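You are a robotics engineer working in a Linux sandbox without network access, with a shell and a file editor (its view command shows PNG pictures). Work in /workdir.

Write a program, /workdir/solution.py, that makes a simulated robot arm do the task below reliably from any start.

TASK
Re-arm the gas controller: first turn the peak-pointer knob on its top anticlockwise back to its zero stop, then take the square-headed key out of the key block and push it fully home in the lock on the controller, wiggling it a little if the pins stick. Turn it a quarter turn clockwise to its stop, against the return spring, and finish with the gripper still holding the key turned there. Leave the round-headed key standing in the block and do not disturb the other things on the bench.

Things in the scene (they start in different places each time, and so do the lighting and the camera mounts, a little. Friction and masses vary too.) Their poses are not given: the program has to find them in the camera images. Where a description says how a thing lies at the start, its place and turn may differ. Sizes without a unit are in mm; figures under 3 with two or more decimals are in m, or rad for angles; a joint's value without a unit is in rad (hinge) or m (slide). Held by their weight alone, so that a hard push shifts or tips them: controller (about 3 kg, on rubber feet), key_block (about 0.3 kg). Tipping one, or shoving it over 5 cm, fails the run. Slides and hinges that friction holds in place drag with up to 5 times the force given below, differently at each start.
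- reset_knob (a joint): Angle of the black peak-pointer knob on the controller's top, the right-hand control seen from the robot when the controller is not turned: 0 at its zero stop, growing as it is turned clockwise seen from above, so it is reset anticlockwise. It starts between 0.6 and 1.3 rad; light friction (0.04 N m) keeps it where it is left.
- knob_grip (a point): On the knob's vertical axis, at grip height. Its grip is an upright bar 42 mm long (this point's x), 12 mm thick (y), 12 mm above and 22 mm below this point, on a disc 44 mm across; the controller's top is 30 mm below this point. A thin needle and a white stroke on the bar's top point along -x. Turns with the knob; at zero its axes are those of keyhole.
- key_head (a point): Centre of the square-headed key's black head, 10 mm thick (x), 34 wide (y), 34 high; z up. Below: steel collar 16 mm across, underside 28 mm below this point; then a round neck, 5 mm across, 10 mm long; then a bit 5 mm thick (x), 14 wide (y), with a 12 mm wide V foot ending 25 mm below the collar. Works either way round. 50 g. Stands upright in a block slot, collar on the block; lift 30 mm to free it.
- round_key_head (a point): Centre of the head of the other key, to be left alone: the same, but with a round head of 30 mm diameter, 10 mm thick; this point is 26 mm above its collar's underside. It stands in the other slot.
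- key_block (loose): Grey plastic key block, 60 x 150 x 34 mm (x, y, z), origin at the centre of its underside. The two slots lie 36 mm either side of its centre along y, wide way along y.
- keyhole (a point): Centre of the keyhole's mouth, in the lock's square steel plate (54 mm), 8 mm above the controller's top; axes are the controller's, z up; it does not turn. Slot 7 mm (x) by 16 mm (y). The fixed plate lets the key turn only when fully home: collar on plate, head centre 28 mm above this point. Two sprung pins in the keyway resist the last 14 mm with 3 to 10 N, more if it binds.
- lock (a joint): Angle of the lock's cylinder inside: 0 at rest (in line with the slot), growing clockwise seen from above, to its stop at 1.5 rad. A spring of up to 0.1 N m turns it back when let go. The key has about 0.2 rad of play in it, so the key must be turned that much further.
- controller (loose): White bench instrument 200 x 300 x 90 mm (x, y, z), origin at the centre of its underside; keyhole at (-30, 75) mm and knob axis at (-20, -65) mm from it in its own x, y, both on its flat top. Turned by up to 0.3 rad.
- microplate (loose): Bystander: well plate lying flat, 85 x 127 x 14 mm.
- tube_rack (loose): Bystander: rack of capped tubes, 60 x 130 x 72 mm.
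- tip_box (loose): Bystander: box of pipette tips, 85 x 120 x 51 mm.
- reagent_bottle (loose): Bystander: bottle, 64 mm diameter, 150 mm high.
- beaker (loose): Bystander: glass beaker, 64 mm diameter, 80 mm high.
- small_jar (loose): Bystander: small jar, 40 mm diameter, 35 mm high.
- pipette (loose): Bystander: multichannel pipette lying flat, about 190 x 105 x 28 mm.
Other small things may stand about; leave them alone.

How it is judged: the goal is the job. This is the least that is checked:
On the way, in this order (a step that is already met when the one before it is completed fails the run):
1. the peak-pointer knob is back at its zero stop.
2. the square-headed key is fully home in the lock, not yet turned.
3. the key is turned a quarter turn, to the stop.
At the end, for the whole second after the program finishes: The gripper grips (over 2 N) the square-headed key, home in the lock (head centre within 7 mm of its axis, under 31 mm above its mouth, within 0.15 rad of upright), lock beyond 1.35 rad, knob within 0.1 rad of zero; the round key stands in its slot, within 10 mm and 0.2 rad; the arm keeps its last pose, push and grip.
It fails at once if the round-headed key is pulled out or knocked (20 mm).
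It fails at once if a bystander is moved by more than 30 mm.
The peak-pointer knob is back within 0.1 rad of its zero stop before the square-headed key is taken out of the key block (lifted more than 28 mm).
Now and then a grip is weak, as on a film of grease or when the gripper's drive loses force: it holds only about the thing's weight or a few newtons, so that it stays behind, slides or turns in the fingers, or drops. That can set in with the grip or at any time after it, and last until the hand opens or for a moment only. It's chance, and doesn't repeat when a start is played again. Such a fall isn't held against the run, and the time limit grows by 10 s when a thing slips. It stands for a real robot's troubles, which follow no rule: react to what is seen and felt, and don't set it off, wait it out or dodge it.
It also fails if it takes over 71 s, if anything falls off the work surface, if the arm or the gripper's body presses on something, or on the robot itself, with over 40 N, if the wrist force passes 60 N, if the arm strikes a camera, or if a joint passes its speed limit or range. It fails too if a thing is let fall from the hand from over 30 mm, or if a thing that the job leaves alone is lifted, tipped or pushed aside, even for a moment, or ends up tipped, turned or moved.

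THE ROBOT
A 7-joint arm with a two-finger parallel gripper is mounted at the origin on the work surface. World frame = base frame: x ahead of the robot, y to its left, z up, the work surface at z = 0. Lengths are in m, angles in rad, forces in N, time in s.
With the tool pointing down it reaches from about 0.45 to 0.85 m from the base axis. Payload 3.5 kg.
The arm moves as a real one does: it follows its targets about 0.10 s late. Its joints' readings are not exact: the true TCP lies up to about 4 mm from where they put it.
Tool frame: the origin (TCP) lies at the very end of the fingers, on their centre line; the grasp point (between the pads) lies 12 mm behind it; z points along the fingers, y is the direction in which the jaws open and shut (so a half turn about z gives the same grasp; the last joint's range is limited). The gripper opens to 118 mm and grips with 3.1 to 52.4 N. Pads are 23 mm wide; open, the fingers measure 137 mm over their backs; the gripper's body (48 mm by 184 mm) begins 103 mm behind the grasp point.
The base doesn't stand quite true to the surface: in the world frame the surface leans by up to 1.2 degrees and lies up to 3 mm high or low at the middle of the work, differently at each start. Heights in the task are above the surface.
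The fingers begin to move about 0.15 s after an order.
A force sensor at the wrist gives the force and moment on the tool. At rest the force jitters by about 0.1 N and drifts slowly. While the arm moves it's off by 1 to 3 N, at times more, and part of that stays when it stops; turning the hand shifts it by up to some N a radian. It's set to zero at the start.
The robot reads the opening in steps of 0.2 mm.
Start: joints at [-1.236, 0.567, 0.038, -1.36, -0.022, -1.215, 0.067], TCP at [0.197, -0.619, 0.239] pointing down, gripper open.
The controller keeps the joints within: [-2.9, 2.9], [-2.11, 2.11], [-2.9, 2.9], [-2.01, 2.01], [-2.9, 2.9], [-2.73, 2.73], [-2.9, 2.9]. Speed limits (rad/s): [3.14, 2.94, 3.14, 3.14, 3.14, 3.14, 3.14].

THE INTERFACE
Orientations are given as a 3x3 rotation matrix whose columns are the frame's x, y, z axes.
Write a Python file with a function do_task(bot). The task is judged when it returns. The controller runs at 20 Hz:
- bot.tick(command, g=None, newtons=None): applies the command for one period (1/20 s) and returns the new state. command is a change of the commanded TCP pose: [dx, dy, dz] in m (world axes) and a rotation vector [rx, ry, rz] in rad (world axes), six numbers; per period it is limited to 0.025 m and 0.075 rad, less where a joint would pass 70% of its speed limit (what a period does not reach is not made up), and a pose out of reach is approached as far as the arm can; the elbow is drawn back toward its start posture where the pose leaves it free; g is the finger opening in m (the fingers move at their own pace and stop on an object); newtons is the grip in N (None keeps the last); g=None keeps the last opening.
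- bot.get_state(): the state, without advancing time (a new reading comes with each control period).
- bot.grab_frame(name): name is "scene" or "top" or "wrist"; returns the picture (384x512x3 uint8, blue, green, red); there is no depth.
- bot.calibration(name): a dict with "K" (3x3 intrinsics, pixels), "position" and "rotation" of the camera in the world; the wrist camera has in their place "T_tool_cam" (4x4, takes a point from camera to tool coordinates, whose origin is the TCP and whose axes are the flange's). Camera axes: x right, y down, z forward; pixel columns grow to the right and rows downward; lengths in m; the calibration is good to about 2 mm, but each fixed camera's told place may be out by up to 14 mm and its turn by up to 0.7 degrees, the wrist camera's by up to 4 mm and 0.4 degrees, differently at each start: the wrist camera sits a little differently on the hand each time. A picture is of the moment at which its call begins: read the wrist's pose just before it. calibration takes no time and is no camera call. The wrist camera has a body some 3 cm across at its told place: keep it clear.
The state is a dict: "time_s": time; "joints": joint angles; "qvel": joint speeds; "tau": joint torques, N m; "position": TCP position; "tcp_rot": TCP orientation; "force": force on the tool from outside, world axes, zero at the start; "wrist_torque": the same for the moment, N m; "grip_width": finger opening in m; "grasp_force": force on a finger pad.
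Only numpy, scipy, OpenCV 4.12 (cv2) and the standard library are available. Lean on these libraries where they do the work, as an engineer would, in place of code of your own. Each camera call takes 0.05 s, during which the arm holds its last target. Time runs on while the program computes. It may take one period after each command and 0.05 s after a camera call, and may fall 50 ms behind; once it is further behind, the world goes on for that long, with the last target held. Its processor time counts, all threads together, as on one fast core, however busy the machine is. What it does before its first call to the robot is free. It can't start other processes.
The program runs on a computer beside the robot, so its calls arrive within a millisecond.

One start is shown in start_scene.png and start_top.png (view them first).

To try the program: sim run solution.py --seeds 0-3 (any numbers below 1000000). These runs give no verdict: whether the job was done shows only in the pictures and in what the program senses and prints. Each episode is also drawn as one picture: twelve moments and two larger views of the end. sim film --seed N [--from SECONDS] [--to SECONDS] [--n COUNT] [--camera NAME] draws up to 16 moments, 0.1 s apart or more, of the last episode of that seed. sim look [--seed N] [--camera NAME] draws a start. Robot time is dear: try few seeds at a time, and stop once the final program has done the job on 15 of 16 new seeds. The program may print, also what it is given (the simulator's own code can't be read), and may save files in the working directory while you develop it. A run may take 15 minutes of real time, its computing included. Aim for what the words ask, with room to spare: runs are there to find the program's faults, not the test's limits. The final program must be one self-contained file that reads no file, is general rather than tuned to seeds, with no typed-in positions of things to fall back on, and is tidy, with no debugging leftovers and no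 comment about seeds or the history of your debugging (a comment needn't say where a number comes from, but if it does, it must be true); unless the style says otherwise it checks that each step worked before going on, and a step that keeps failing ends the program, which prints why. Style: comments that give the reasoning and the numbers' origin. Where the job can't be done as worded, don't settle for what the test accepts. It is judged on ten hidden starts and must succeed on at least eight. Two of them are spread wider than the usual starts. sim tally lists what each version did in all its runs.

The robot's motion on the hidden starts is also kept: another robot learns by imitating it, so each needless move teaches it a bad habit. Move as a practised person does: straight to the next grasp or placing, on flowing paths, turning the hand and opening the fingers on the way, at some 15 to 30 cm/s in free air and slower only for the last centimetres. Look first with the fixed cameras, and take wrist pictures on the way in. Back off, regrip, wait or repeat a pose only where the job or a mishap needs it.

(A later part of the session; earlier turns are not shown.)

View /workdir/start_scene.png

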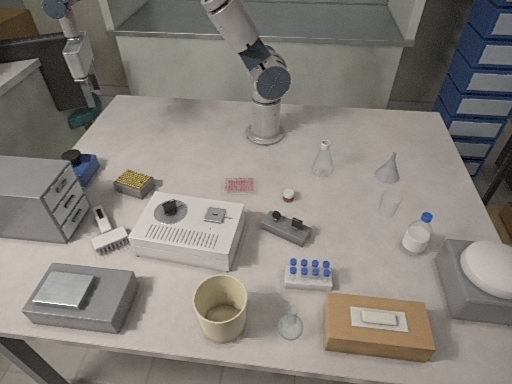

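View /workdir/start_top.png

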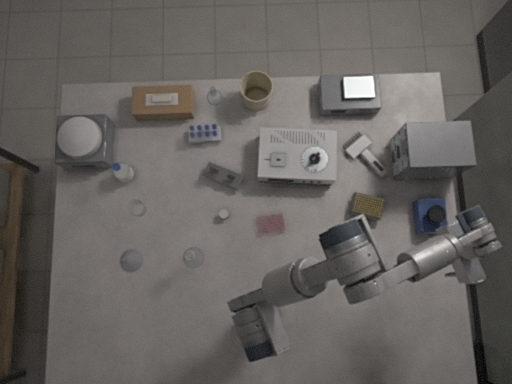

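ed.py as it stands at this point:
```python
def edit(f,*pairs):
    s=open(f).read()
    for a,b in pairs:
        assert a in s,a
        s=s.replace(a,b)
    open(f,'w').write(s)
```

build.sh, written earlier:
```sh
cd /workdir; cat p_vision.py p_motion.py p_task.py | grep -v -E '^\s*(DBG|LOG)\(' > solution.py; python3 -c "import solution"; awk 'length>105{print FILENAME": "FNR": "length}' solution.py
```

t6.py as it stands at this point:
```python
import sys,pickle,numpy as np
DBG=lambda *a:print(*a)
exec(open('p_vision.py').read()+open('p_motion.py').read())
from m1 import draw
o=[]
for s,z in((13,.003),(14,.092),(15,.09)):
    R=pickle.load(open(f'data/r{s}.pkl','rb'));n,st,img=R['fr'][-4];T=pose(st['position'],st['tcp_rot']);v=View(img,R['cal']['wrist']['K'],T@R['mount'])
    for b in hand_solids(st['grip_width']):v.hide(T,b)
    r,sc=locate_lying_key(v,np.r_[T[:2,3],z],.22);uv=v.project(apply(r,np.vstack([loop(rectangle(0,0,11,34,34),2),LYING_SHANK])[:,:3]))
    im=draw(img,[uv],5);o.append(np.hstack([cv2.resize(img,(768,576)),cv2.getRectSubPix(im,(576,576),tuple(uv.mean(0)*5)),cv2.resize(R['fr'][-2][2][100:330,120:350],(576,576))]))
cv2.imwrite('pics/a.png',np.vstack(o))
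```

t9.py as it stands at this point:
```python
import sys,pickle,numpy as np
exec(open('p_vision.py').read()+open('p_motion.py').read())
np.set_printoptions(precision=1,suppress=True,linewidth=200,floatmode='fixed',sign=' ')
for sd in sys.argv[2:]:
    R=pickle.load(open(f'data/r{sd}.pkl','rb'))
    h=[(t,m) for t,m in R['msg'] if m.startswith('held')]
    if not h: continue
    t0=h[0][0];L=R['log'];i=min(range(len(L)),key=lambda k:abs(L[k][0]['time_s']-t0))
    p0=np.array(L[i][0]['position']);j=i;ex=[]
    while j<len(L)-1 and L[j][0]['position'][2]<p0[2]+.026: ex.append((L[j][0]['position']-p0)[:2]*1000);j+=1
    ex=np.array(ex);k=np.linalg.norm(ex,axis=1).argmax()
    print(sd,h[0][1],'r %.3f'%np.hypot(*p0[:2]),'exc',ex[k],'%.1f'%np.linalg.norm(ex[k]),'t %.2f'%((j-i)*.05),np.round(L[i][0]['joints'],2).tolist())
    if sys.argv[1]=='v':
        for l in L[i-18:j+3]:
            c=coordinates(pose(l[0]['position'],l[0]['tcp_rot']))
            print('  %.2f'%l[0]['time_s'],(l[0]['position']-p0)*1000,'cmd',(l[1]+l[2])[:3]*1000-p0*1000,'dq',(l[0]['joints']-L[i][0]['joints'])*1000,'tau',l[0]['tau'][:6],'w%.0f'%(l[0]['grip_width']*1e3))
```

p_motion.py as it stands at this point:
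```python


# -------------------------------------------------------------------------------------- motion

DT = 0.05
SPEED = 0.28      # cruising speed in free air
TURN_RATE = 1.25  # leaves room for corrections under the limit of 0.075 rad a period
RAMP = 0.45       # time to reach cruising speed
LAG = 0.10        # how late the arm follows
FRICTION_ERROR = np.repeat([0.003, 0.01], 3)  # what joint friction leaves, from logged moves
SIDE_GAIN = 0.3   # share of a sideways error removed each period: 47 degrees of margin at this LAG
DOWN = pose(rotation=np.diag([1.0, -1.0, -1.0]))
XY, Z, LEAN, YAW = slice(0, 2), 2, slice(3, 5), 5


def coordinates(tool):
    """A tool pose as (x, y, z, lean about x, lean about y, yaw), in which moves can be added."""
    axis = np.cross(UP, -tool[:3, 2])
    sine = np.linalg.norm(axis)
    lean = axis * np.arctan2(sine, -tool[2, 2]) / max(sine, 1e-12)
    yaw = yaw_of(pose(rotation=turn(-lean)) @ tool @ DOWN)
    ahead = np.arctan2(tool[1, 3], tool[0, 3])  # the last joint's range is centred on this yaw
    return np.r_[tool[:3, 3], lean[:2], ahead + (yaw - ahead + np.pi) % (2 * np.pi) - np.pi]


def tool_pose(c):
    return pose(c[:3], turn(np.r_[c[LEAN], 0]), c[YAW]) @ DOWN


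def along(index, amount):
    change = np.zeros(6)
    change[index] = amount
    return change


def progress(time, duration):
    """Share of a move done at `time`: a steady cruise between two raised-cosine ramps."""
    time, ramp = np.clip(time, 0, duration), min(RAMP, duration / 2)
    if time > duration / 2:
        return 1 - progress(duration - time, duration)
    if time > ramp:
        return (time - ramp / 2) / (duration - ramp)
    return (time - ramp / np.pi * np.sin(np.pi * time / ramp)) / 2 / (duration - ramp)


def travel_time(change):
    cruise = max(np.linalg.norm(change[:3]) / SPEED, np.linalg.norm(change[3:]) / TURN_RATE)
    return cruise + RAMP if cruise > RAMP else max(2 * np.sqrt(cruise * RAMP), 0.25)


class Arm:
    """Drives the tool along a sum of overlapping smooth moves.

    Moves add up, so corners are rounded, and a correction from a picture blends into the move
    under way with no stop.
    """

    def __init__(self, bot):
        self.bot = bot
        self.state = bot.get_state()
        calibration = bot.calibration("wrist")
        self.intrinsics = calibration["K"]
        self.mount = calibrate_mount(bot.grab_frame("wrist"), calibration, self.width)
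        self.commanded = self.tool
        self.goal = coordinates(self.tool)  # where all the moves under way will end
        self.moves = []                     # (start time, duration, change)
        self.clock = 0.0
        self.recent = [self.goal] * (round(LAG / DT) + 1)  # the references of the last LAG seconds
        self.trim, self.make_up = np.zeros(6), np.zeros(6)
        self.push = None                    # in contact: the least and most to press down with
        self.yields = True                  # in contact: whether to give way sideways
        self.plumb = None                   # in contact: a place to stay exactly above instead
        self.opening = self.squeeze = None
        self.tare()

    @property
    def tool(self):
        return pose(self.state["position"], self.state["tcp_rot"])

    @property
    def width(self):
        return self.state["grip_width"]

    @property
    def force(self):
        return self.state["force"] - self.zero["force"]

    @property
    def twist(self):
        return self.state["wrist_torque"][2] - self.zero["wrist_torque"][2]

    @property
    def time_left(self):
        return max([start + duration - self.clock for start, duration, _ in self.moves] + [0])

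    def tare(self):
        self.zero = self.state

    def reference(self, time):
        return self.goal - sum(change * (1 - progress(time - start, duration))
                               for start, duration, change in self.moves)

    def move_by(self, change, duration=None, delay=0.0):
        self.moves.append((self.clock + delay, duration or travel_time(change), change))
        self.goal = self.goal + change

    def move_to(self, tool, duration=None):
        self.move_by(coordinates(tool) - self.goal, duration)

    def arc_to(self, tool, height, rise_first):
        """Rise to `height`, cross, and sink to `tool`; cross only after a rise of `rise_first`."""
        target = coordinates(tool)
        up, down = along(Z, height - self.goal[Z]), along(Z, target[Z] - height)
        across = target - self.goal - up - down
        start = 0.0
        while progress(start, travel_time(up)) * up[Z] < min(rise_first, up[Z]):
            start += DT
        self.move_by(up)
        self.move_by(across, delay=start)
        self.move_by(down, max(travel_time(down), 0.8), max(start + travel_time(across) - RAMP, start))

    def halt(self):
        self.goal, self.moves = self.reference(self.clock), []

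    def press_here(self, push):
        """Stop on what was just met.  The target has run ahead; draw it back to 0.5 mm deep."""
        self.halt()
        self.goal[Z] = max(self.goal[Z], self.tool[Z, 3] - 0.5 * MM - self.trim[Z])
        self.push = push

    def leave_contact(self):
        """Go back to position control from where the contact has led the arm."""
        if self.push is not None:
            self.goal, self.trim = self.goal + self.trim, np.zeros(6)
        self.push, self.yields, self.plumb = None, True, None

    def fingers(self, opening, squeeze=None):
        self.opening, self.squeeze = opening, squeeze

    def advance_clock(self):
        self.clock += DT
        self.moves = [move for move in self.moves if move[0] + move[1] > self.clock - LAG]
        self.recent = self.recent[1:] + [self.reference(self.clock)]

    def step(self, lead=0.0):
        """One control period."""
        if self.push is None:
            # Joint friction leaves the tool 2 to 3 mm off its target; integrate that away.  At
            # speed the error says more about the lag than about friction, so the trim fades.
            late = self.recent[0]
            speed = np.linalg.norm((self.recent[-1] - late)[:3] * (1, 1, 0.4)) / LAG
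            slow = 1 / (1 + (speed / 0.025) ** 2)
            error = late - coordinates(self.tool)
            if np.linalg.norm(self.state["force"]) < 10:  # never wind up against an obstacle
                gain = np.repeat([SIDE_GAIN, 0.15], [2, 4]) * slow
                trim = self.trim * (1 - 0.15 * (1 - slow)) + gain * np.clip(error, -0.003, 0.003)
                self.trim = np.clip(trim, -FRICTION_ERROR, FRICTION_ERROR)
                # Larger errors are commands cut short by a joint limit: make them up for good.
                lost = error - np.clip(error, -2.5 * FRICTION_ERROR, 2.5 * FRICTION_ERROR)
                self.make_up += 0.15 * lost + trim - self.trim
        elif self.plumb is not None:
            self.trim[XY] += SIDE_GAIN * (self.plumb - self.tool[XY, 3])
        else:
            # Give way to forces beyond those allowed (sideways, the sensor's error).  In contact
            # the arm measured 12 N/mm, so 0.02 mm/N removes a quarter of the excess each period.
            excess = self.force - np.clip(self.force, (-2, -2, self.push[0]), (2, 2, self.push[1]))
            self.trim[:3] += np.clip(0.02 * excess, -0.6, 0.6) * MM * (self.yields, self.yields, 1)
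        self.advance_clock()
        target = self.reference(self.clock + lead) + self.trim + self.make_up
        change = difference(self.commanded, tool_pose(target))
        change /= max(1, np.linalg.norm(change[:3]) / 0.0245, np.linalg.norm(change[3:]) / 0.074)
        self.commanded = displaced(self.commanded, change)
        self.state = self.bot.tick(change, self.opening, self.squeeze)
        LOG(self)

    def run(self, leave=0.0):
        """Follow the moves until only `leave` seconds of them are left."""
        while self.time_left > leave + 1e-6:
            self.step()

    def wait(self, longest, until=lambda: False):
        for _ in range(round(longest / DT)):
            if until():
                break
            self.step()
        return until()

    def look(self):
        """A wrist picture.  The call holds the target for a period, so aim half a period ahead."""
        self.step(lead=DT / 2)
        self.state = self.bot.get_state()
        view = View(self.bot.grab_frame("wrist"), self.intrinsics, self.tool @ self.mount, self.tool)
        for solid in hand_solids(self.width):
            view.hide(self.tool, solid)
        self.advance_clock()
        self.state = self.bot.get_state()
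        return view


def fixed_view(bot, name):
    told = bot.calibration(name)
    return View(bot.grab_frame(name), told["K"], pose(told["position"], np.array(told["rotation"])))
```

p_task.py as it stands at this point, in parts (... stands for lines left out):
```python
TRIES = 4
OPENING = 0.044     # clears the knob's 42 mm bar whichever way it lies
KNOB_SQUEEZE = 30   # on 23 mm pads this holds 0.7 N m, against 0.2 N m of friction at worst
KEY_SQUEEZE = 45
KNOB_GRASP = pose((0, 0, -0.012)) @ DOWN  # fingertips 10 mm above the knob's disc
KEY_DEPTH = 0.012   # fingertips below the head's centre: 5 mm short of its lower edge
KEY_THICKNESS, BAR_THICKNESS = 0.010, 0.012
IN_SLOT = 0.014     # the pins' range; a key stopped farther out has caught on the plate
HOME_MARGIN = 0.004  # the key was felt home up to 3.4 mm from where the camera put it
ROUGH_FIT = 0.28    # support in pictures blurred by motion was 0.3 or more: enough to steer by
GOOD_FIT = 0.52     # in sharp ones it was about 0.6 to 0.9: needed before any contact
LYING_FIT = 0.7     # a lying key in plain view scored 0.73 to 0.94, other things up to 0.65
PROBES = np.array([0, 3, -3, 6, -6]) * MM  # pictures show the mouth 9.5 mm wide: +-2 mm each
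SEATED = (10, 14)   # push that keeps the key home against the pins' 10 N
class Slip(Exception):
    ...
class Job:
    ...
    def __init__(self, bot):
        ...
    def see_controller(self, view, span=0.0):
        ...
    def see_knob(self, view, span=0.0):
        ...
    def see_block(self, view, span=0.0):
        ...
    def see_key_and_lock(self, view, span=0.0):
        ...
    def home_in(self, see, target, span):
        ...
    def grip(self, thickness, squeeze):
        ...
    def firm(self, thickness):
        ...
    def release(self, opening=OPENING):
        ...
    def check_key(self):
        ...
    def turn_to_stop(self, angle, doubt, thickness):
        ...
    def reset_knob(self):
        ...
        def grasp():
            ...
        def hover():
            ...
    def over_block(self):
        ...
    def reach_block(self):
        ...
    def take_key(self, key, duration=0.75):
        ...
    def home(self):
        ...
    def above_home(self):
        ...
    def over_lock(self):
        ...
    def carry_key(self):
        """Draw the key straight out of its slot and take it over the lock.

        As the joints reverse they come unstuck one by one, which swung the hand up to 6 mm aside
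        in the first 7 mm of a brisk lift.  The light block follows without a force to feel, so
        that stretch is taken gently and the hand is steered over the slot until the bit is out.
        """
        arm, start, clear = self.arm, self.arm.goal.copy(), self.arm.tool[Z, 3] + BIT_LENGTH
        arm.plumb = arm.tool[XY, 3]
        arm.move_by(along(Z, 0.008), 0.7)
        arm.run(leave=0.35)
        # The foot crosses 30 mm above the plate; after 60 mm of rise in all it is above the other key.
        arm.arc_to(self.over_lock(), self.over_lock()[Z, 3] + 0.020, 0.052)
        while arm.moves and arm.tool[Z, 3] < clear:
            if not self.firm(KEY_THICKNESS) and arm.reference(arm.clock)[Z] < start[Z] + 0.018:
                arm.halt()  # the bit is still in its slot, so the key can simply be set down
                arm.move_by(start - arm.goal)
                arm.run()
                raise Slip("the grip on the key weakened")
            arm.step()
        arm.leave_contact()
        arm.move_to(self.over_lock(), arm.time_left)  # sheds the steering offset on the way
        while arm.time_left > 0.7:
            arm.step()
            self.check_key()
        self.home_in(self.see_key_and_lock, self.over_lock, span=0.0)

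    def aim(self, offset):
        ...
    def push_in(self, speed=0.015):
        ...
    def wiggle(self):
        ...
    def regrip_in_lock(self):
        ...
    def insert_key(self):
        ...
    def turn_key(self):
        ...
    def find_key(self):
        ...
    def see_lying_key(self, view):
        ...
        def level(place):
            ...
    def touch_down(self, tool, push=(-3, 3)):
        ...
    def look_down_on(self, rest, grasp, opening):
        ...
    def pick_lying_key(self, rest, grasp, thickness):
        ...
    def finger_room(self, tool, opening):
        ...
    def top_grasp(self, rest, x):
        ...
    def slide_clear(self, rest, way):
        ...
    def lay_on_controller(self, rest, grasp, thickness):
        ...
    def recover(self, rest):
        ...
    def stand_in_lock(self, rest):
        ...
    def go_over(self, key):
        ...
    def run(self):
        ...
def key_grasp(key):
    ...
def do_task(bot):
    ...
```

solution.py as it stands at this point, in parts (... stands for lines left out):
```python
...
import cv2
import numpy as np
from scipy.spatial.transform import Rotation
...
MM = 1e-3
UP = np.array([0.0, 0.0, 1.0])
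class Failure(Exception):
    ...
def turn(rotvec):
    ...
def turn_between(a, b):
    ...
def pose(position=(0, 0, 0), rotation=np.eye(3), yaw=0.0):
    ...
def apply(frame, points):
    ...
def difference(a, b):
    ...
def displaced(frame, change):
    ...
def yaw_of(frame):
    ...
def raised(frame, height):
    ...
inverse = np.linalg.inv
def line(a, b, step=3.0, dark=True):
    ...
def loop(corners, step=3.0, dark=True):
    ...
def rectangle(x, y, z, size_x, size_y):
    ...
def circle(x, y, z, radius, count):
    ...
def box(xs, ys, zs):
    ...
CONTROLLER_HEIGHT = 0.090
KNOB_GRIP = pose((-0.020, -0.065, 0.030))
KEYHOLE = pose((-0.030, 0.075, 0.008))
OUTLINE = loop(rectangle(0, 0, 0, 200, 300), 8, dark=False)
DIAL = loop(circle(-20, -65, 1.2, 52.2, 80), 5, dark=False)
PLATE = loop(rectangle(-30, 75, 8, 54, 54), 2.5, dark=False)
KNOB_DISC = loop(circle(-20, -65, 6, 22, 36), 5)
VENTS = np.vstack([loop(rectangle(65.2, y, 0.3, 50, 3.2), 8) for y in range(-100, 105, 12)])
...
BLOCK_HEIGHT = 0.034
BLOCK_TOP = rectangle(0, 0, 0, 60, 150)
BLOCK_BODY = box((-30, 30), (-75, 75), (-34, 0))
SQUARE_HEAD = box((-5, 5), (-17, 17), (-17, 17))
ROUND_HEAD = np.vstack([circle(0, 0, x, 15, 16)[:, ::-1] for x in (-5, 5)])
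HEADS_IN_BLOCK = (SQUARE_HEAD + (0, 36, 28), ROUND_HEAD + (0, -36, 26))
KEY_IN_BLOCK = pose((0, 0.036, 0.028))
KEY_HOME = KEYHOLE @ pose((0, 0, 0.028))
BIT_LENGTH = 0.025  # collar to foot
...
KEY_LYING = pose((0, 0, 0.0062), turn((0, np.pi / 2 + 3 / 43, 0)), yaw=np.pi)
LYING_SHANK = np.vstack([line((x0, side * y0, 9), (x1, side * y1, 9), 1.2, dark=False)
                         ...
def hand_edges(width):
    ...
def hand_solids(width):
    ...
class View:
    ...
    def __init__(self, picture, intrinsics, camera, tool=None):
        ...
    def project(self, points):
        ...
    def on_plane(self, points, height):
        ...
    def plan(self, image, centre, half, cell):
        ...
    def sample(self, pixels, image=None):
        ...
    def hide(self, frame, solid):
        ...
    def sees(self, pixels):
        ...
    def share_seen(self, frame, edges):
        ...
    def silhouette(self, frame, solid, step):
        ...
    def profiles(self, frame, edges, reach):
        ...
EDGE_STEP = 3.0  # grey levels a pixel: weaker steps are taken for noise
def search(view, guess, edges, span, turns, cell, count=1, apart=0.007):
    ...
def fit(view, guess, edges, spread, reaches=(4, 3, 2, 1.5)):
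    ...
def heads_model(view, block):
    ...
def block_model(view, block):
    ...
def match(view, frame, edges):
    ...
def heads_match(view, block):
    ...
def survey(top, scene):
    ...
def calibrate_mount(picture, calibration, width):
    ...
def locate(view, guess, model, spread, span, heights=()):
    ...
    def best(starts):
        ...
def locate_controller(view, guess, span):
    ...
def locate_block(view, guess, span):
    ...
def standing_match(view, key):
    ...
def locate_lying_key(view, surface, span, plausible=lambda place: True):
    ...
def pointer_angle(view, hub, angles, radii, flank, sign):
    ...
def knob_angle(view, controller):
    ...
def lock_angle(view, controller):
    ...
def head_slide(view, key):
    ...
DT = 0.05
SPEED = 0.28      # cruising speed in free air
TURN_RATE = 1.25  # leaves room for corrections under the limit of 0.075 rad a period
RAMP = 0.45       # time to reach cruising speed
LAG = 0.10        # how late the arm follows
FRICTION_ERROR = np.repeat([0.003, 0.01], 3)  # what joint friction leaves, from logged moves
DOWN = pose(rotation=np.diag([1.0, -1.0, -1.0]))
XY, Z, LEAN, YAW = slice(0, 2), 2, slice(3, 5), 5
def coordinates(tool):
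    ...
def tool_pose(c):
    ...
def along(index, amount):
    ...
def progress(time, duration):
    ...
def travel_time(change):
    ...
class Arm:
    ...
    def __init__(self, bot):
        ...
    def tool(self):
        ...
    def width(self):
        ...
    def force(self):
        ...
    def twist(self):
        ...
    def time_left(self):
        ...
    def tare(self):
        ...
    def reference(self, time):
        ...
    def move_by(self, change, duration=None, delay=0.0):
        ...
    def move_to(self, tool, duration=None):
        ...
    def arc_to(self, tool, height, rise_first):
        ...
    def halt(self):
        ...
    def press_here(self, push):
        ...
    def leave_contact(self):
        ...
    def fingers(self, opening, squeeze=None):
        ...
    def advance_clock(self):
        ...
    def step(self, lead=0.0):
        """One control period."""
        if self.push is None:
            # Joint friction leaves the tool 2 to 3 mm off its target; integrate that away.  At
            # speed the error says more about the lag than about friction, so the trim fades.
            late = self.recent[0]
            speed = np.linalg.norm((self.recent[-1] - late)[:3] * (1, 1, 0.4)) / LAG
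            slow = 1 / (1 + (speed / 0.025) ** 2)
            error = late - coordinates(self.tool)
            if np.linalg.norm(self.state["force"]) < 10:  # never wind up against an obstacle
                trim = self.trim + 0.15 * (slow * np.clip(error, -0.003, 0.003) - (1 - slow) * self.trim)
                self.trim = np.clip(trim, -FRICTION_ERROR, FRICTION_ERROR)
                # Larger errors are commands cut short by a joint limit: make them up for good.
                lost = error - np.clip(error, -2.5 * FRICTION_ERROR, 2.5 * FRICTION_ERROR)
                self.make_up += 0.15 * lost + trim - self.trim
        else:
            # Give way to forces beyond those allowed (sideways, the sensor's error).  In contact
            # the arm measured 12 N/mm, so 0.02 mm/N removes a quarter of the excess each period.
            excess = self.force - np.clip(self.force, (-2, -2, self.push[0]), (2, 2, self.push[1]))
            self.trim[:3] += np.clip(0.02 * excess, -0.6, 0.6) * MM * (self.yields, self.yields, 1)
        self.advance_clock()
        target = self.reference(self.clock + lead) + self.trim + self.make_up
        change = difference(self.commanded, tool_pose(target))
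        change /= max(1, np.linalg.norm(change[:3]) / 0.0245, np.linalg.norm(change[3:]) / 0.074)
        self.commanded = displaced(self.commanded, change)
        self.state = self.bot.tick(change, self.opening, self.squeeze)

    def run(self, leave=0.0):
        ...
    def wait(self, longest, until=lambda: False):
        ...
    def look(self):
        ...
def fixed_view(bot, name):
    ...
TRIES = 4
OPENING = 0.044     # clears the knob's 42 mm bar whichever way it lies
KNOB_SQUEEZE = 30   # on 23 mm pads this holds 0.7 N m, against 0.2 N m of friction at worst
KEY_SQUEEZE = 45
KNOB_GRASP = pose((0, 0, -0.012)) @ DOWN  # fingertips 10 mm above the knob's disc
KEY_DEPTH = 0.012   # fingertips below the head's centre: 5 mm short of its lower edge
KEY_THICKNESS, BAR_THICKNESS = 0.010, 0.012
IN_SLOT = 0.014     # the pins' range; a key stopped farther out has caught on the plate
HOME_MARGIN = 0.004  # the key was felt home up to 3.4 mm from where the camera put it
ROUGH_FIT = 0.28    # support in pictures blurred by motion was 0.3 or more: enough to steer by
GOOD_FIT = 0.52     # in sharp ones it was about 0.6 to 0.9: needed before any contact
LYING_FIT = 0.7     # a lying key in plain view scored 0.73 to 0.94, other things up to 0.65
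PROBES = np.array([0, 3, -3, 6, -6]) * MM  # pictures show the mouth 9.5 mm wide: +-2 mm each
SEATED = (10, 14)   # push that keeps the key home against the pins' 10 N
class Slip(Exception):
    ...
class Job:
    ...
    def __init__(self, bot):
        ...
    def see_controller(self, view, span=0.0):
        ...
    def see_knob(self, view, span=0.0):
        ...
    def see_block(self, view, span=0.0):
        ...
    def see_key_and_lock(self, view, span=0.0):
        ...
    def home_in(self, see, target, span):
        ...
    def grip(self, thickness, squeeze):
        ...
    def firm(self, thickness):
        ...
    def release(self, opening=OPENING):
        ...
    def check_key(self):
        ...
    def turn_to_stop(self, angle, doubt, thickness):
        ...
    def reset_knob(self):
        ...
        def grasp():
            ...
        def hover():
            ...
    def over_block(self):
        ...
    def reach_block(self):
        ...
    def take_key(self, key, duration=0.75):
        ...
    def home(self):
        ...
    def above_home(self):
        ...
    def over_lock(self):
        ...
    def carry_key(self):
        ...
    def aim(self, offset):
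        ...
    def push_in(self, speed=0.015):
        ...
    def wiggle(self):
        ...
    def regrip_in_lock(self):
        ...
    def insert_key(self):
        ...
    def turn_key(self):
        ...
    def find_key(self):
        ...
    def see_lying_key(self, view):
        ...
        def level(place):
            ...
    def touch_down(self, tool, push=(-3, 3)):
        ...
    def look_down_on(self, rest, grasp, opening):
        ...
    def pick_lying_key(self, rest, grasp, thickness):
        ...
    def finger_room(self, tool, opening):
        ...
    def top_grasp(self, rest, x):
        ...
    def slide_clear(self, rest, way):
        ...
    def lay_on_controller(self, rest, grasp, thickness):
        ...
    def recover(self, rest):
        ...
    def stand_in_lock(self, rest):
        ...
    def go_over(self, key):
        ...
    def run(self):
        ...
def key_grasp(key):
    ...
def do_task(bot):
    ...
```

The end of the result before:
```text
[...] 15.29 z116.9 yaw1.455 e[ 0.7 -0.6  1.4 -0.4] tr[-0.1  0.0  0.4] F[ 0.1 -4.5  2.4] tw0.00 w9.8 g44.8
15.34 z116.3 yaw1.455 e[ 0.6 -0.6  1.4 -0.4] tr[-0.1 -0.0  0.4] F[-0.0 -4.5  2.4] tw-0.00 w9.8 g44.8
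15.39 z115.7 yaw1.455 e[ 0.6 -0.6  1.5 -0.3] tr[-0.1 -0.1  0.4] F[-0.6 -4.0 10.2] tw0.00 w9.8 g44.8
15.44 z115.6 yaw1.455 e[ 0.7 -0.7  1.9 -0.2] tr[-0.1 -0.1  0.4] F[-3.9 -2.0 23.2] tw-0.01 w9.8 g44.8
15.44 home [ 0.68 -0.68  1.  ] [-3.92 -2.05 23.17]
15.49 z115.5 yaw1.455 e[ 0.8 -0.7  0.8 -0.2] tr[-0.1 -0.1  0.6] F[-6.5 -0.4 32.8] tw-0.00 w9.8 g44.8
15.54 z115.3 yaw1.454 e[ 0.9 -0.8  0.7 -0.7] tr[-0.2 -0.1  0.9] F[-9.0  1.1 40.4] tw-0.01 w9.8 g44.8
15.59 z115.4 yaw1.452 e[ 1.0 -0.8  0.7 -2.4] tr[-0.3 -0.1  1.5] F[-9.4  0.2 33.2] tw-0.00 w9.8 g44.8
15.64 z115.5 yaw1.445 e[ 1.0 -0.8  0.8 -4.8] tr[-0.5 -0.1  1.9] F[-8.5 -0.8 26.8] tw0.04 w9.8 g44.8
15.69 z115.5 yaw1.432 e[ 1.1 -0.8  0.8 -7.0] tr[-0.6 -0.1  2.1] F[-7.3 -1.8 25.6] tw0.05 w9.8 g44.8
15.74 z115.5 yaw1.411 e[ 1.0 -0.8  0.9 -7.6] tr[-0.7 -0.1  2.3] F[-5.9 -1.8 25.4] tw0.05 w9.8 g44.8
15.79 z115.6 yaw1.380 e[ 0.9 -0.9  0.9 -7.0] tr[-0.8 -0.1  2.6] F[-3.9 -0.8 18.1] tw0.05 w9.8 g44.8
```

```bash
cd /workdir && cat > t10.py <<'E'
import sys,pickle,numpy as np
exec(open('p_vision.py').read()+open('p_motion.py').read())
np.set_printoptions(precision=1,suppress=True,linewidth=200,floatmode='fixed',sign=' ')
for sd in sys.argv[1:]:
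    R=pickle.load(open(f'data/r{sd}.pkl','rb'))
    h=[t for t,m in R['msg'] if m.startswith('home')]
    L=R['log'];i=min(range(len(L)),key=lambda k:abs(L[k][0]['time_s']-h[0]));z=L[i][0]['position'][2];o=[]
    for d in(.032,.025,.019,0):
        j=i
        while L[j][0]['position'][2]<z+d:j-=1
        o.append((L[j][0]['position']-L[j][1][:3])[:2]*1000)
    print(sd,*o)
E
python3 t10.py 3 4 5 6 7 8 9 11 12 21 23; echo new; python3 t10.py 10 14 22 24
```

```text
3 [-0.4  0.1] [-0.6 -0.2] [-0.5  0.2] [ 0.1 -0.8]
4 [ 0.5  1.1] [ 0.2  0.6] [-0.2  0.3] [ 0.3  0.1]
5 [ 0.2 -1.7] [-0.5  0.4] [-0.8  0.4] [-0.5  0.9]
6 [-0.3  0.7] [-0.1  0.5] [-0.3  0.3] [ 0.2  0.2]
7 [-1.0 -2.1] [-0.5  0.7] [-0.0  0.1] [ 0.2  0.3]
8 [-0.3 -0.3] [-0.1  1.1] [ 0.2  1.3] [ 0.2  0.3]
9 [-0.3  0.0] [-0.0  0.6] [-0.3  0.0] [ 0.1 -0.2]
11 [-0.5 -0.1] [-0.4  1.0] [-0.4  0.8] [ 0.2  0.0]
12 [-0.5  0.5] [-0.7  0.9] [-0.6  0.5] [ 0.4  0.1]
21 [-0.1  0.4] [-0.5  0.2] [-0.2  0.0] [ 0.2  0.1]
23 [-0.8 -1.0] [ 0.0  2.0] [ 0.4  0.5] [ 0.2 -0.0]
new
10 [ 0.0  1.7] [ 0.3  1.2] [-0.4 -1.2] [-0.5 -1.8]
14 [ 0.5 -0.5] [ 0.4  0.1] [-0.0 -0.1] [ 0.7  0.1]
22 [-1.4 -0.5] [ 0.3 -0.1] [ 0.2 -0.5] [ 0.7 -0.7]
24 [-0.4  1.1] [ 0.3  0.4] [-0.2 -0.2] [ 0.5  0.1]
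```

```bash
cd /workdir && python3 - <<'E'
from ed import edit
edit('p_motion.py',
("""SIDE_GAIN = 0.3   # share of a sideways error removed each period: 47 degrees of margin at this LAG
""",""),
("""                gain = np.repeat([SIDE_GAIN, 0.15], [2, 4]) * slow
                trim = self.trim * (1 - 0.15 * (1 - slow)) + gain * np.clip(error, -0.003, 0.003)
""","""                trim = self.trim + 0.15 * (slow * np.clip(error, -0.003, 0.003) - (1 - slow) * self.trim)
"""),
("""            self.trim[XY] += SIDE_GAIN * (""","""            # Twice the gain used in free air: about the most the arm's lag allows without hunting.
            self.trim[XY] += 0.3 * ("""))
edit('p_task.py',
("""        arm.move_by(along(Z, 0.008), 0.7)
        arm.run(leave=0.35)
""","""        for part in range(4):  # overlapping by half, these add up to a steady 13 mm/s
            arm.move_by(along(Z, 0.002), 0.3, delay=0.15 * part)
        arm.run(leave=0.25)
"""))
E
bash build.sh; sim run solution.py --seeds 116-119 | tee f3.txt; sim tally | tail -1
```

```text
seed 116: ran (16.26 s, 0.16 s of it while the program computed)
  peaks (forces smoothed over 0.04 s; joint_speed as a share of its limit): {'wrist_N': 29.29, 'joint_speed': 0.54}
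  printed:
    done: the knob is at zero and the key is held at its stop
seed 117: ran (17.6 s, 0.15 s of it while the program computed)
  peaks (forces smoothed over 0.04 s; joint_speed as a share of its limit): {'wrist_N': 30.31, 'joint_speed': 0.35}
  printed:
    done: the knob is at zero and the key is held at its stop
seed 118: ran (17.55 s, 0.15 s of it while the program computed)
  peaks (forces smoothed over 0.04 s; joint_speed as a share of its limit): {'wrist_N': 29.33, 'joint_speed': 0.35}
  printed:
    done: the knob is at zero and the key is held at its stop
seed 119: ran (17.29 s, 0.14 s of it while the program computed)
  peaks (forces smoothed over 0.04 s; joint_speed as a share of its limit): {'wrist_N': 33.77, 'joint_speed': 0.36}
  printed:
    done: the knob is at zero and the key is held at its stop
seed 116 drawn, picture: /workdir/pics/film_90_116.png
seed 117 drawn, picture: /workdir/pics/film_90_117.png
seed 118 drawn, picture: /workdir/pics/film_90_118.png
seed 119 drawn, picture: /workdir/pics/film_90_119.png
4 run
version 18, solution.py as it stands: 4 runs, on seeds 116-119; peak wrist force 34 N, highest fall 0 mm, largest shift of a thing to be left alone 2 mm
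```

```bash
cd /workdir && sim run solution.py --seeds 120-125 | tee -a f3.txt | grep -v "printed:\|drawn"; sim tally | tail -1; cat m1.py m2.py
```

View /workdir/pics/film_90_116.png

```text
seed 120: ran (18.2 s, 0.15 s of it while the program computed)
  peaks (forces smoothed over 0.04 s; joint_speed as a share of its limit): {'wrist_N': 29.8, 'joint_speed': 0.35}
    done: the knob is at zero and the key is held at its stop
seed 121: ran (18.15 s, 0.15 s of it while the program computed)
  peaks (forces smoothed over 0.04 s; joint_speed as a share of its limit): {'wrist_N': 27.13, 'joint_speed': 0.35}
    done: the knob is at zero and the key is held at its stop
seed 122: ran (17.64 s, 0.14 s of it while the program computed)
  peaks (forces smoothed over 0.04 s; joint_speed as a share of its limit): {'wrist_N': 28.21, 'joint_speed': 0.4}
    done: the knob is at zero and the key is held at its stop
seed 123: ran (18.1 s, 0.15 s of it while the program computed)
  peaks (forces smoothed over 0.04 s; joint_speed as a share of its limit): {'wrist_N': 29.89, 'joint_speed': 0.36}
    done: the knob is at zero and the key is held at its stop
seed 124: ran (17.38 s, 0.13 s of it while the program computed)
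  peaks (forces smoothed over 0.04 s; joint_speed as a share of its limit): {'wrist_N': 27.98, 'joint_speed': 0.36}
    done: the knob is at zero and the key is held at its stop
seed 125: ran (18.43 s, 0.13 s of it while the program computed)
  peaks (forces smoothed over 0.04 s; joint_speed as a share of its limit): {'wrist_N': 28.6, 'joint_speed': 0.34}
    done: the knob is at zero and the key is held at its stop
6 run
version 18, solution.py as it stands: 10 runs, on seeds 116-125; peak wrist force 34 N, highest fall 0 mm, largest shift of a thing to be left alone 3 mm
from vis0 import *
import pickle
from scipy.optimize import least_squares
np.set_printoptions(precision=2,suppress=True,linewidth=200)
def measure(grey,uv,n,pol,r):
    t=np.arange(-r-1,r+1.01,.5)
    xy=(uv[:,None]+t[None,:,None]*n[:,None]).astype('f4')
    g=cv2.remap(grey,xy[...,0],xy[...,1],cv2.INTER_CUBIC,borderMode=cv2.BORDER_REPLICATE)
    d=g[:,2:]-g[:,:-2];t=t[1:-1];d=np.where(pol[:,None]==0,abs(d),d*pol[:,None])
    pk=(d[:,1:-1]>=d[:,2:])&(d[:,1:-1]>d[:,:-2])
    k=(pk*d[:,1:-1]*np.exp(-.5*(t[1:-1]/r)**2)).argmax(1)+1;i=np.arange(len(k))
    a,b,c=d[i,k-1],d[i,k],d[i,k+1]
    return t[k]+.25*np.clip((c-a)/np.maximum(2*b-a-c,1e-6),-1,1),b*pk[i,k-1]
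def normals(v,P,T):
    uv=v.project(P);t=v.project(P+1e-4*T)-uv;t/=np.linalg.norm(t,axis=1)[:,None];return uv,np.c_[t[:,1],-t[:,0]]
def segs(L):
    P=[];T=[];I=[]
    for i,(a,b,n) in enumerate(L):
        a=np.array(a,float);b=np.array(b,float);u=np.linspace(0,1,n+2)[1:-1,None]
        P.append(a+u*(b-a));T.append(0*u+(b-a)/np.linalg.norm(b-a));I+=[i]*n
    return np.vstack(P)/1000,np.vstack(T),np.array(I)
def draw(img,uvs,sc=3):
    im=cv2.resize((255*(img/255.)**.7).astype('u1'),None,fx=sc,fy=sc,interpolation=cv2.INTER_CUBIC)
    for uv,col in zip(uvs,[(0,0,255),(0,255,0),(255,128,0)]):
        for p in uv: cv2.circle(im,tuple(np.clip(np.rint((p+.5)*sc-.5),-9999,9999).astype(int)),1,col,-1)
    return im
if __name__=='__main__':
    names='a a2 z0 L t b b3 t2 t3 b2 b4 zb dl dr'.split()
    q0=np.array([10,10,-1,62,2.7,11.5,15,9,9,0,2.7,124,0,0]);qs=np.array([1,2,1,5,1,1,2,2,3,.1,2,5,.5,.5])
    def model(q,w):
        a,a2,z0,L,t,b,b3,t2,t3,b2,b4,zb,dl,dr=q;S=[]
        for s,d in((-1,dl),(1,dr)):
            for A,B,n in[((a,d,z0),(-a,d,z0),14),((-a,d,z0),(-a2,d,-L),24),((-a2,.3,-L),(-a2,t-.3,-L),2),((-a2,t,-L),(a2,t,-L),12),((a2,t,-L),(a,t,z0),16),((b,t2,b2),(b,t,b2),4),((b,t3,-85),(b,t2,b2),30),((-b,b4,-66),(-b,b4,-78),12)]:
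                S.append(((A[0],s*(w*500+A[1]),A[2]),(B[0],s*(w*500+B[1]),B[2]),n)[:2][::-s]+(n,))
        S.append(((24,-w*200,-zb),(24,w*200,-zb),16));return segs(S)
    F=[]
    for s in range(16):
        d=pickle.load(open(f'data/s{s}.pkl','rb'));F.append((s,d['s']['grip_width'],d['wrist']))
    for s in(0,8,14):
        for i,f in enumerate(pickle.load(open(f'data/w{s}.pkl','rb'))['fr']):
            if i in(1,6,8,11):F.append((s,f[1]['grip_width'],f[2]))
    K=d['cwrist']['K'];T0=d['cwrist']['T_tool_cam']
    V=[View(f[2],K,None,None) for f in F];G=[cv2.GaussianBlur(v.grey,(0,0),.7) for v in V];nq=len(q0)
    def setv(x,i):
        c=x[nq+6*F[i][0]:][:6];V[i].pos=T0[:3,3]+c[:3]/1000;V[i].rot=Rotation.from_rotvec(c[3:]/1000).as_matrix()@T0[:3,:3];return V[i]
    x=np.r_[q0,np.zeros(96)]
    for r in(10,8,5,5,3,2,2):
        M=[]
        for i,f in enumerate(F):
            P,T,I=model(x[:nq],f[1]);uv,n=normals(setv(x,i),P,T);o,st=measure(G[i],uv,n,0*I+1,r if r!=5 else 7);M.append((uv+o[:,None]*n,n,np.minimum(st/8,1)*(st>3)*((I<16)|(r<6))))
        def res(x):
            cache={}
            for f in F:
                if f[1] not in cache: cache[f[1]]=model(x[:nq],f[1])[0]
            R=np.concatenate([((setv(x,i).project(cache[f[1]])-M[i][0])*M[i][1]).sum(1)*M[i][2] for i,f in enumerate(F)])
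            s=r/5;R=np.sign(R)*s*np.sqrt(np.log1p((R/s)**2))
            return np.r_[R/.5,(x[:nq]-q0)/qs,x[nq:]/np.tile([2,2,2,3,3,3],16)]
        x=least_squares(res,x,max_nfev=12).x
    print(dict(zip(names,x[:nq].round(2))));print(x[nq:].reshape(-1,6))
    R=res(x)[:len(I)*len(F)].reshape(len(F),-1)*.5
    print(np.array([[np.median(r[I==k]) for k in range(17)] for r in R]))
    cv2.imwrite('pics/a.png',np.vstack([draw(F[i][2],[setv(x,i).project(model(x[:nq],F[i][1])[0])])[640:] for i in(0,5,18)]))
from m1 import *
cal={0:[1.12,-2.76,0.79,-4.57,0.38,1.46],8:[0.02,0.61,0.53,3.86,-0.24,-4.12],14:[0.95,-2.2,0.44,-1.99,-1.69,-0.39]}
def wview(d,s,i):
    tag,st,img=d['fr'][i];c=np.array(cal[s])/1000;T0=d['cw']['T_tool_cam'];R=st['tcp_rot']
    return View(img,d['cw']['K'],st['position']+R@(T0[:3,3]+c[:3]),R@Rotation.from_rotvec(c[3:]).as_matrix()@T0[:3,:3])
def R4(cx,cy,a,b,z,n,m):
    c=[(cx+a/2,cy+b/2,z),(cx+a/2,cy-b/2,z),(cx-a/2,cy-b/2,z),(cx-a/2,cy+b/2,z)]
    return [(c[i],c[(i+1)%4],(n,m)[i%2]) for i in range(4)]
def init(v,C):
    res=.002;c=np.array([C[0]-.25,C[1]-.25,.092])
    parts=[rect(0,0,.2,.3),circ(-.02,-.065,.052),rect(-.03,.075,.054,.054)];P,N=map(np.concatenate,zip(*parts));ya=C[2]+np.arange(-.1,.1,.01)
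    S=sweep(field(v,c,res,(250,250),.02)**2,P,N,np.ones(len(P)),ya,res,2);k,i,j=np.unravel_index(S.argmax(),S.shape)
    return np.array([c[0]+i*res,c[1]+j*res,.09,0,0,ya[k]])
def X(x,P): return P@Rotation.from_rotvec(x[3:6]).as_matrix().T+x[:3]
if __name__=='__main__':
  out=[]
  for s in cal:
    d=pickle.load(open(f'data/w{s}.pkl','rb'));v=wview(d,s,5);x=init(v,d['C'])
    P,T,I=segs(R4(0,0,200,300,0,30,20)+R4(-30,75,54,54,8,10,10)+R4(-30,75,7,16,8,6,3))
    for r in(6,4,2,2):
        uv,n=normals(v,X(x,P),X(x,T)-x[:3]);o,st=measure(cv2.GaussianBlur(v.grey,(0,0),.7),uv,n,0*I,r);uv+=o[:,None]*n
        x=least_squares(lambda x:np.r_[((v.project(X(x,P))-uv)*n).sum(1)*np.minimum(st/8,1),x[3:5]/.05],x,loss='cauchy',f_scale=r/5,x_scale=.001).x
    print(x*1000)
    r,q=np.mgrid[:880,:1280];U=v.project(X(x,np.stack([.11-r/4000,.16-q/4000,0*r],-1))).astype('f4')
    out.append(cv2.remap(v.img,U[...,0],U[...,1],cv2.INTER_CUBIC))
  cv2.imwrite('pics/a.png',np.vstack(out[:2]))
```

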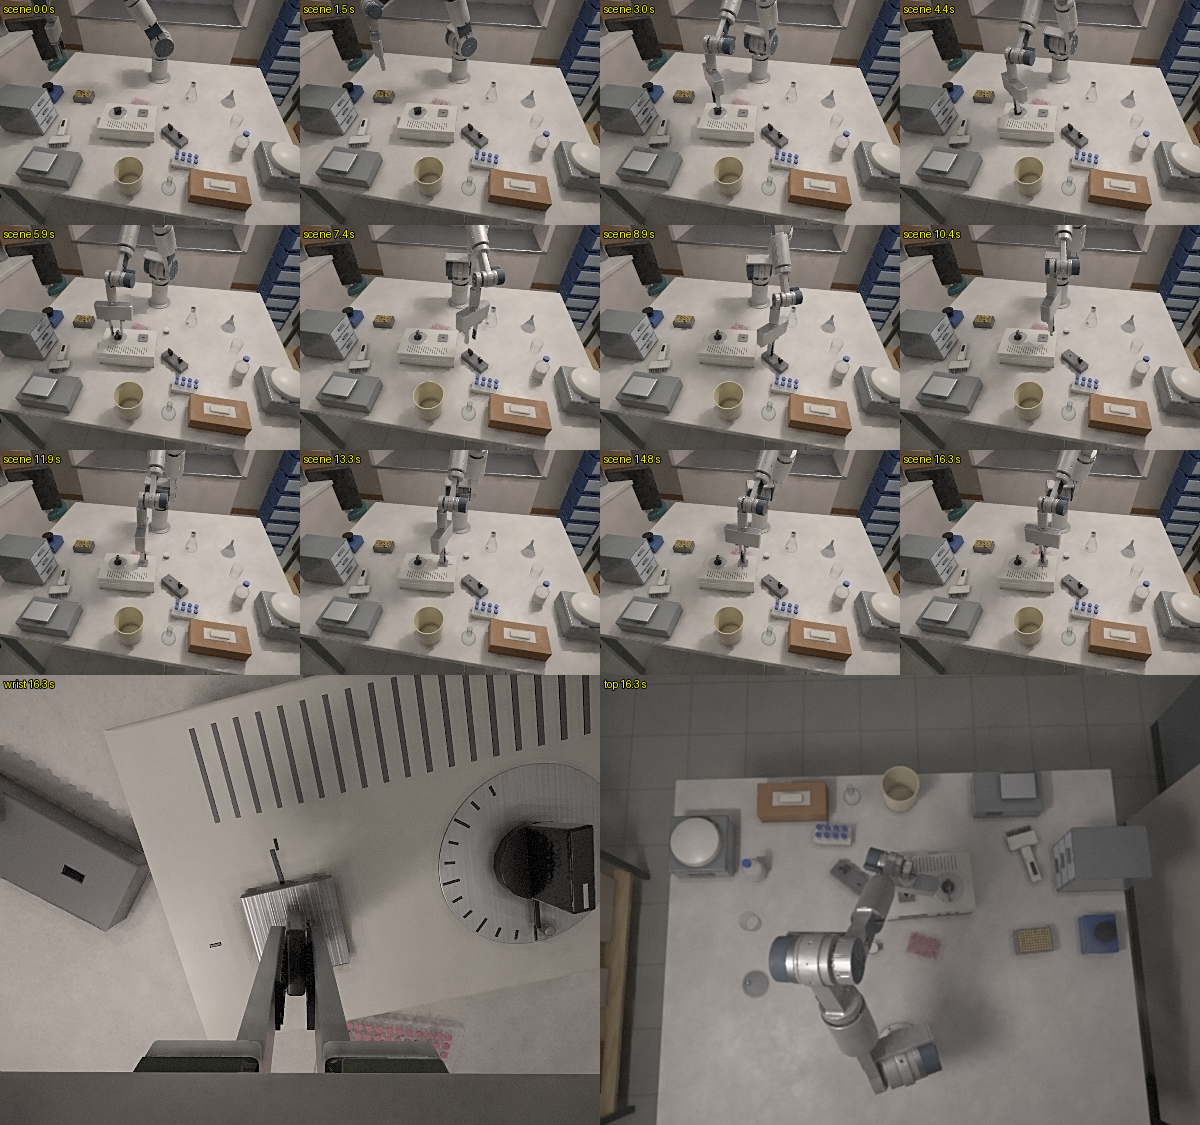

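```bash
cd /workdir && sim run solution.py --seeds 126-131 | tee -a f3.txt | grep -v "printed:\|drawn"; sim tally | tail -1; python3 - <<'E'
import re,cv2,numpy as np
F=re.findall(r'seed (\d+) drawn, picture: (\S+)',open('f3.txt').read());T=[]
for s,p in F:
    im=cv2.imread(p);w=cv2.resize(im[675:1125,:600],(400,300));e=cv2.resize(im[520:640,960:1160],(400,240),interpolation=cv2.INTER_CUBIC)
    T.append(cv2.putText(np.vstack([w,e]),s,(5,45),0,.8,(0,0,255),2))
cv2.imwrite('pics/a.png',np.vstack([np.hstack(T[i:i+4]) for i in range(0,16,4)]))
E
grep -n -i "seed\|DBG\|LOG(\|open(" solution.py; wc -l solution.py
```

View /workdir/pics/a.png

```text
seed 126: ran (18.2 s, 0.15 s of it while the program computed)
  peaks (forces smoothed over 0.04 s; joint_speed as a share of its limit): {'wrist_N': 28.86, 'joint_speed': 0.35}
    done: the knob is at zero and the key is held at its stop
seed 127: ran (17.15 s, 0.15 s of it while the program computed)
  peaks (forces smoothed over 0.04 s; joint_speed as a share of its limit): {'wrist_N': 31.61, 'joint_speed': 0.35}
    done: the knob is at zero and the key is held at its stop
seed 128: ran (16.25 s, 0.15 s of it while the program computed)
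  peaks (forces smoothed over 0.04 s; joint_speed as a share of its limit): {'wrist_N': 27.69, 'joint_speed': 0.5}
    done: the knob is at zero and the key is held at its stop
seed 129: ran (17.3 s, 0.15 s of it while the program computed)
  peaks (forces smoothed over 0.04 s; joint_speed as a share of its limit): {'wrist_N': 29.17, 'joint_speed': 0.35}
    done: the knob is at zero and the key is held at its stop
seed 130: ran (18.25 s, 0.15 s of it while the program computed)
  peaks (forces smoothed over 0.04 s; joint_speed as a share of its limit): {'wrist_N': 28.22, 'joint_speed': 0.35}
    done: the knob is at zero and the key is held at its stop
seed 131: ran (16.84 s, 0.14 s of it while the program computed)
  peaks (forces smoothed over 0.04 s; joint_speed as a share of its limit): {'wrist_N': 30.33, 'joint_speed': 0.35}
    done: the knob is at zero and the key is held at its stop
6 run
version 18, solution.py as it stands: 16 runs, on seeds 116-131; peak wrist force 34 N, highest fall 0 mm, largest shift of a thing to be left alone 4 mm
244:    grey = cv2.GaussianBlur(np.log(grey + 10), (0, 0), 0.6)  # the log evens out the lighting
475:    grey = np.log(view.sample(view.project(apply(key, spots))).mean(0) + 20)
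1195 solution.py
```

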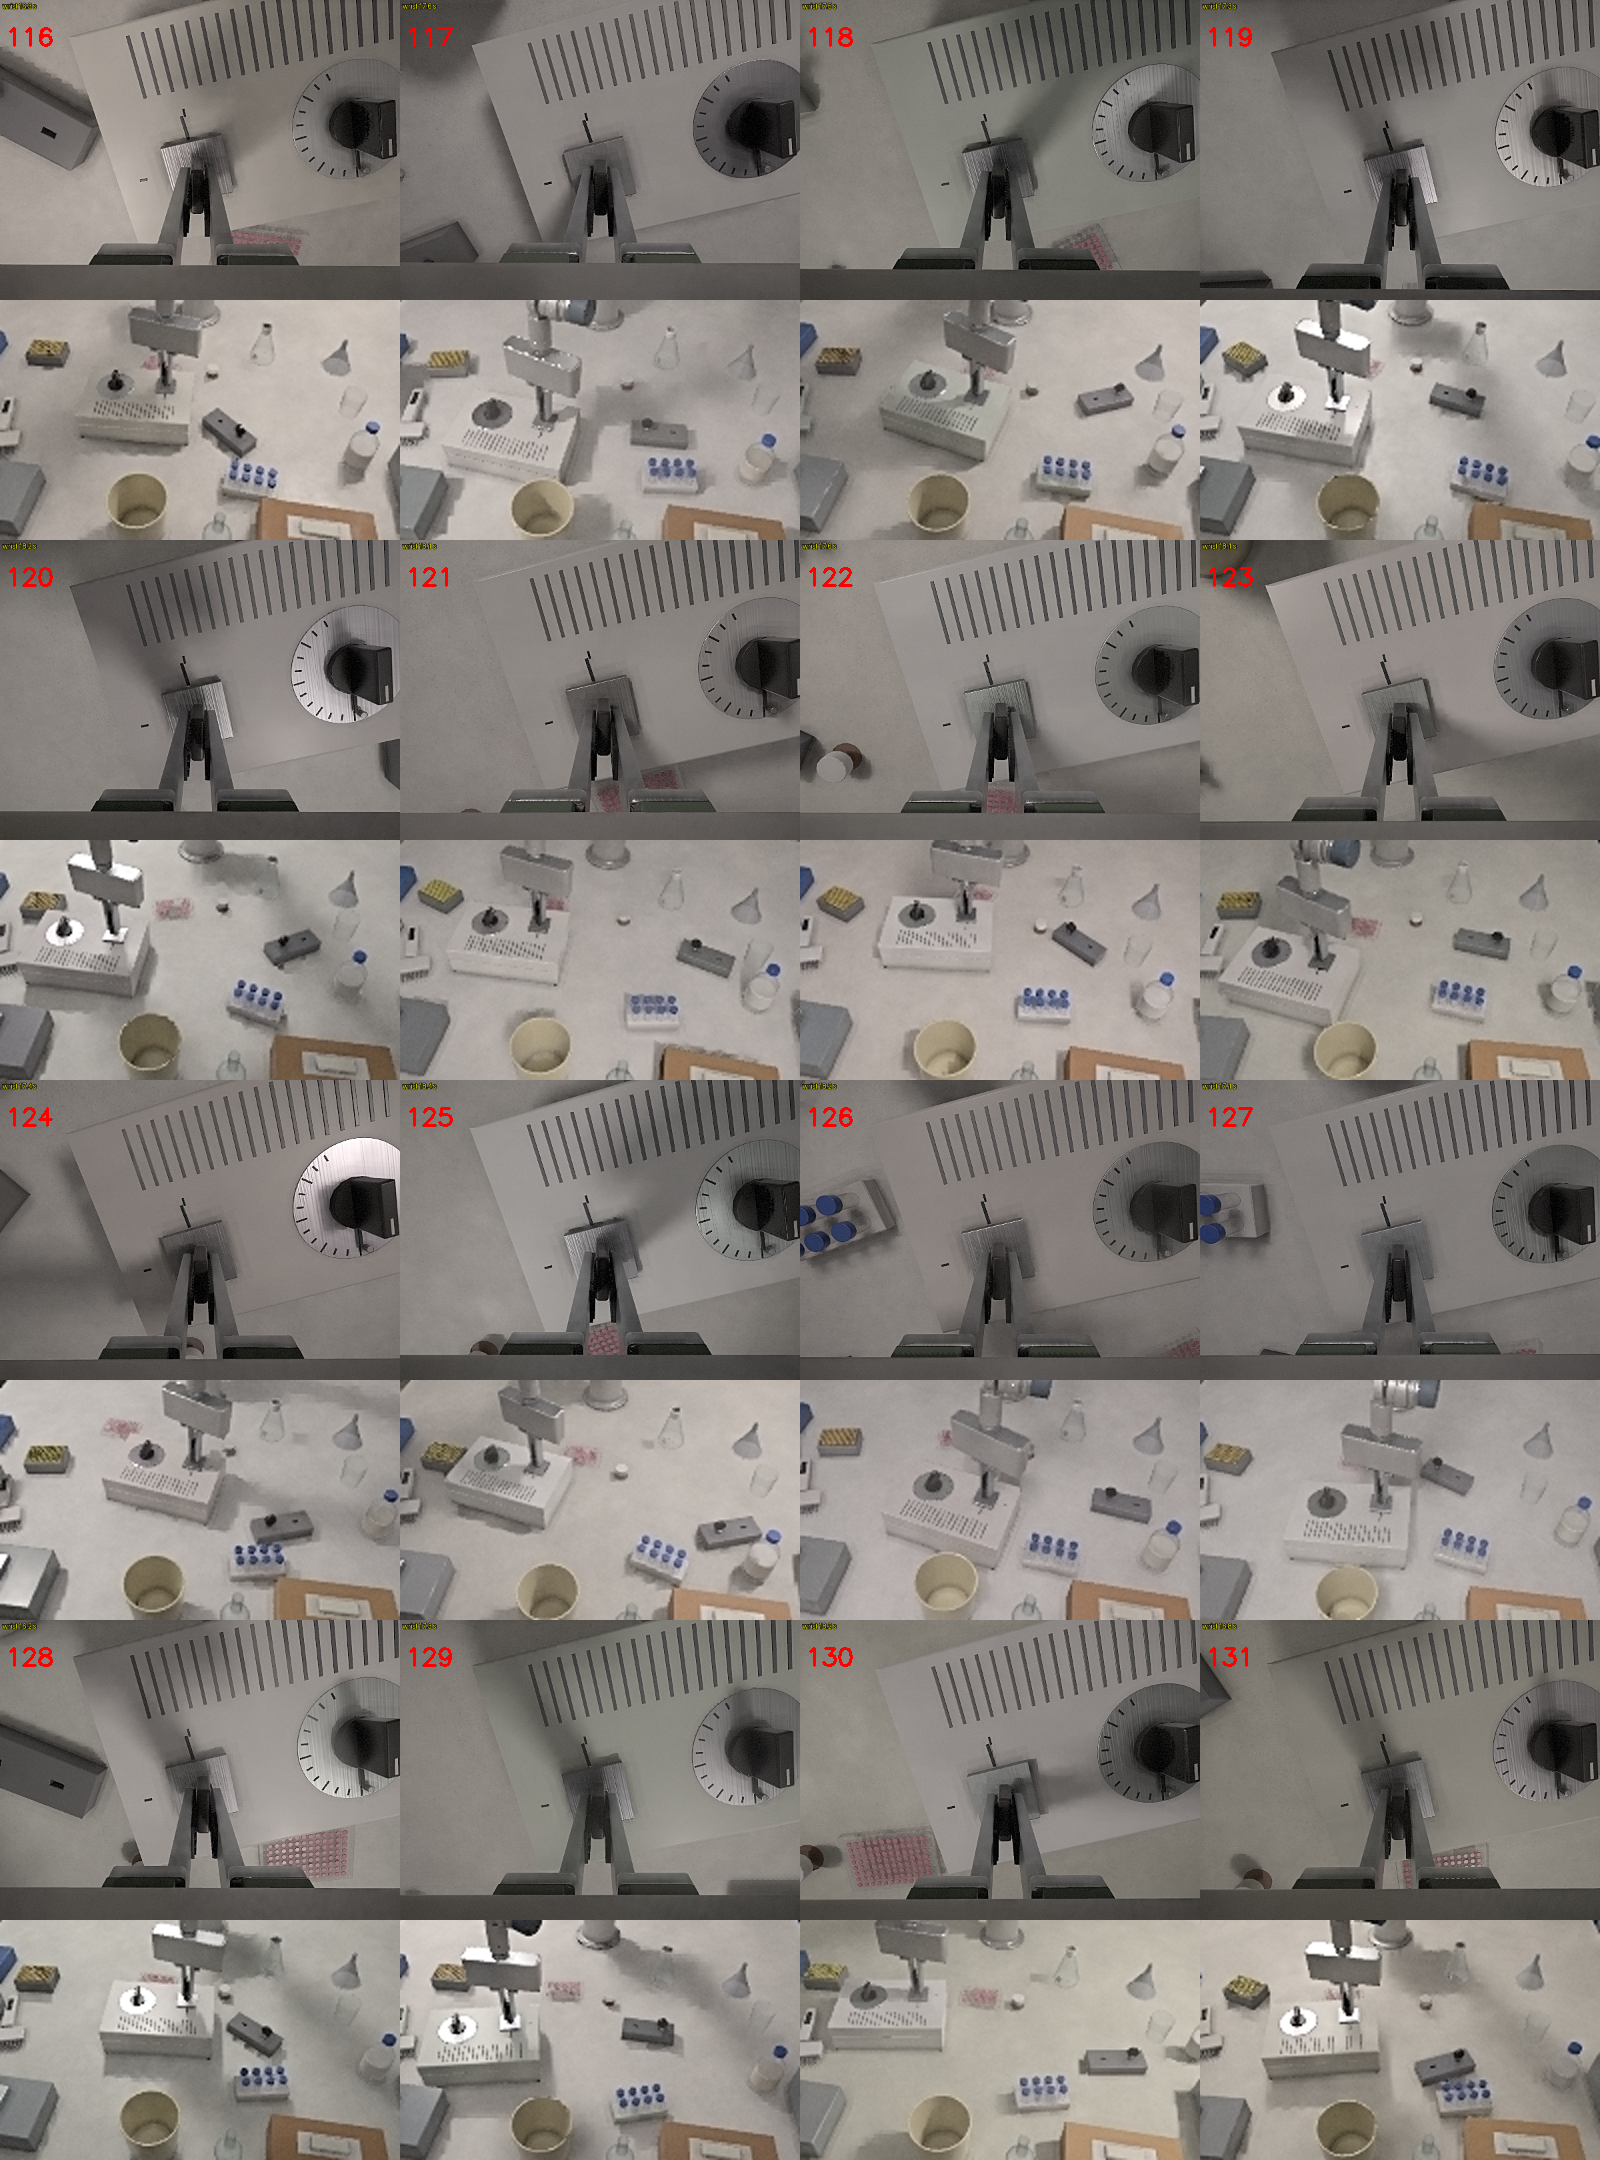

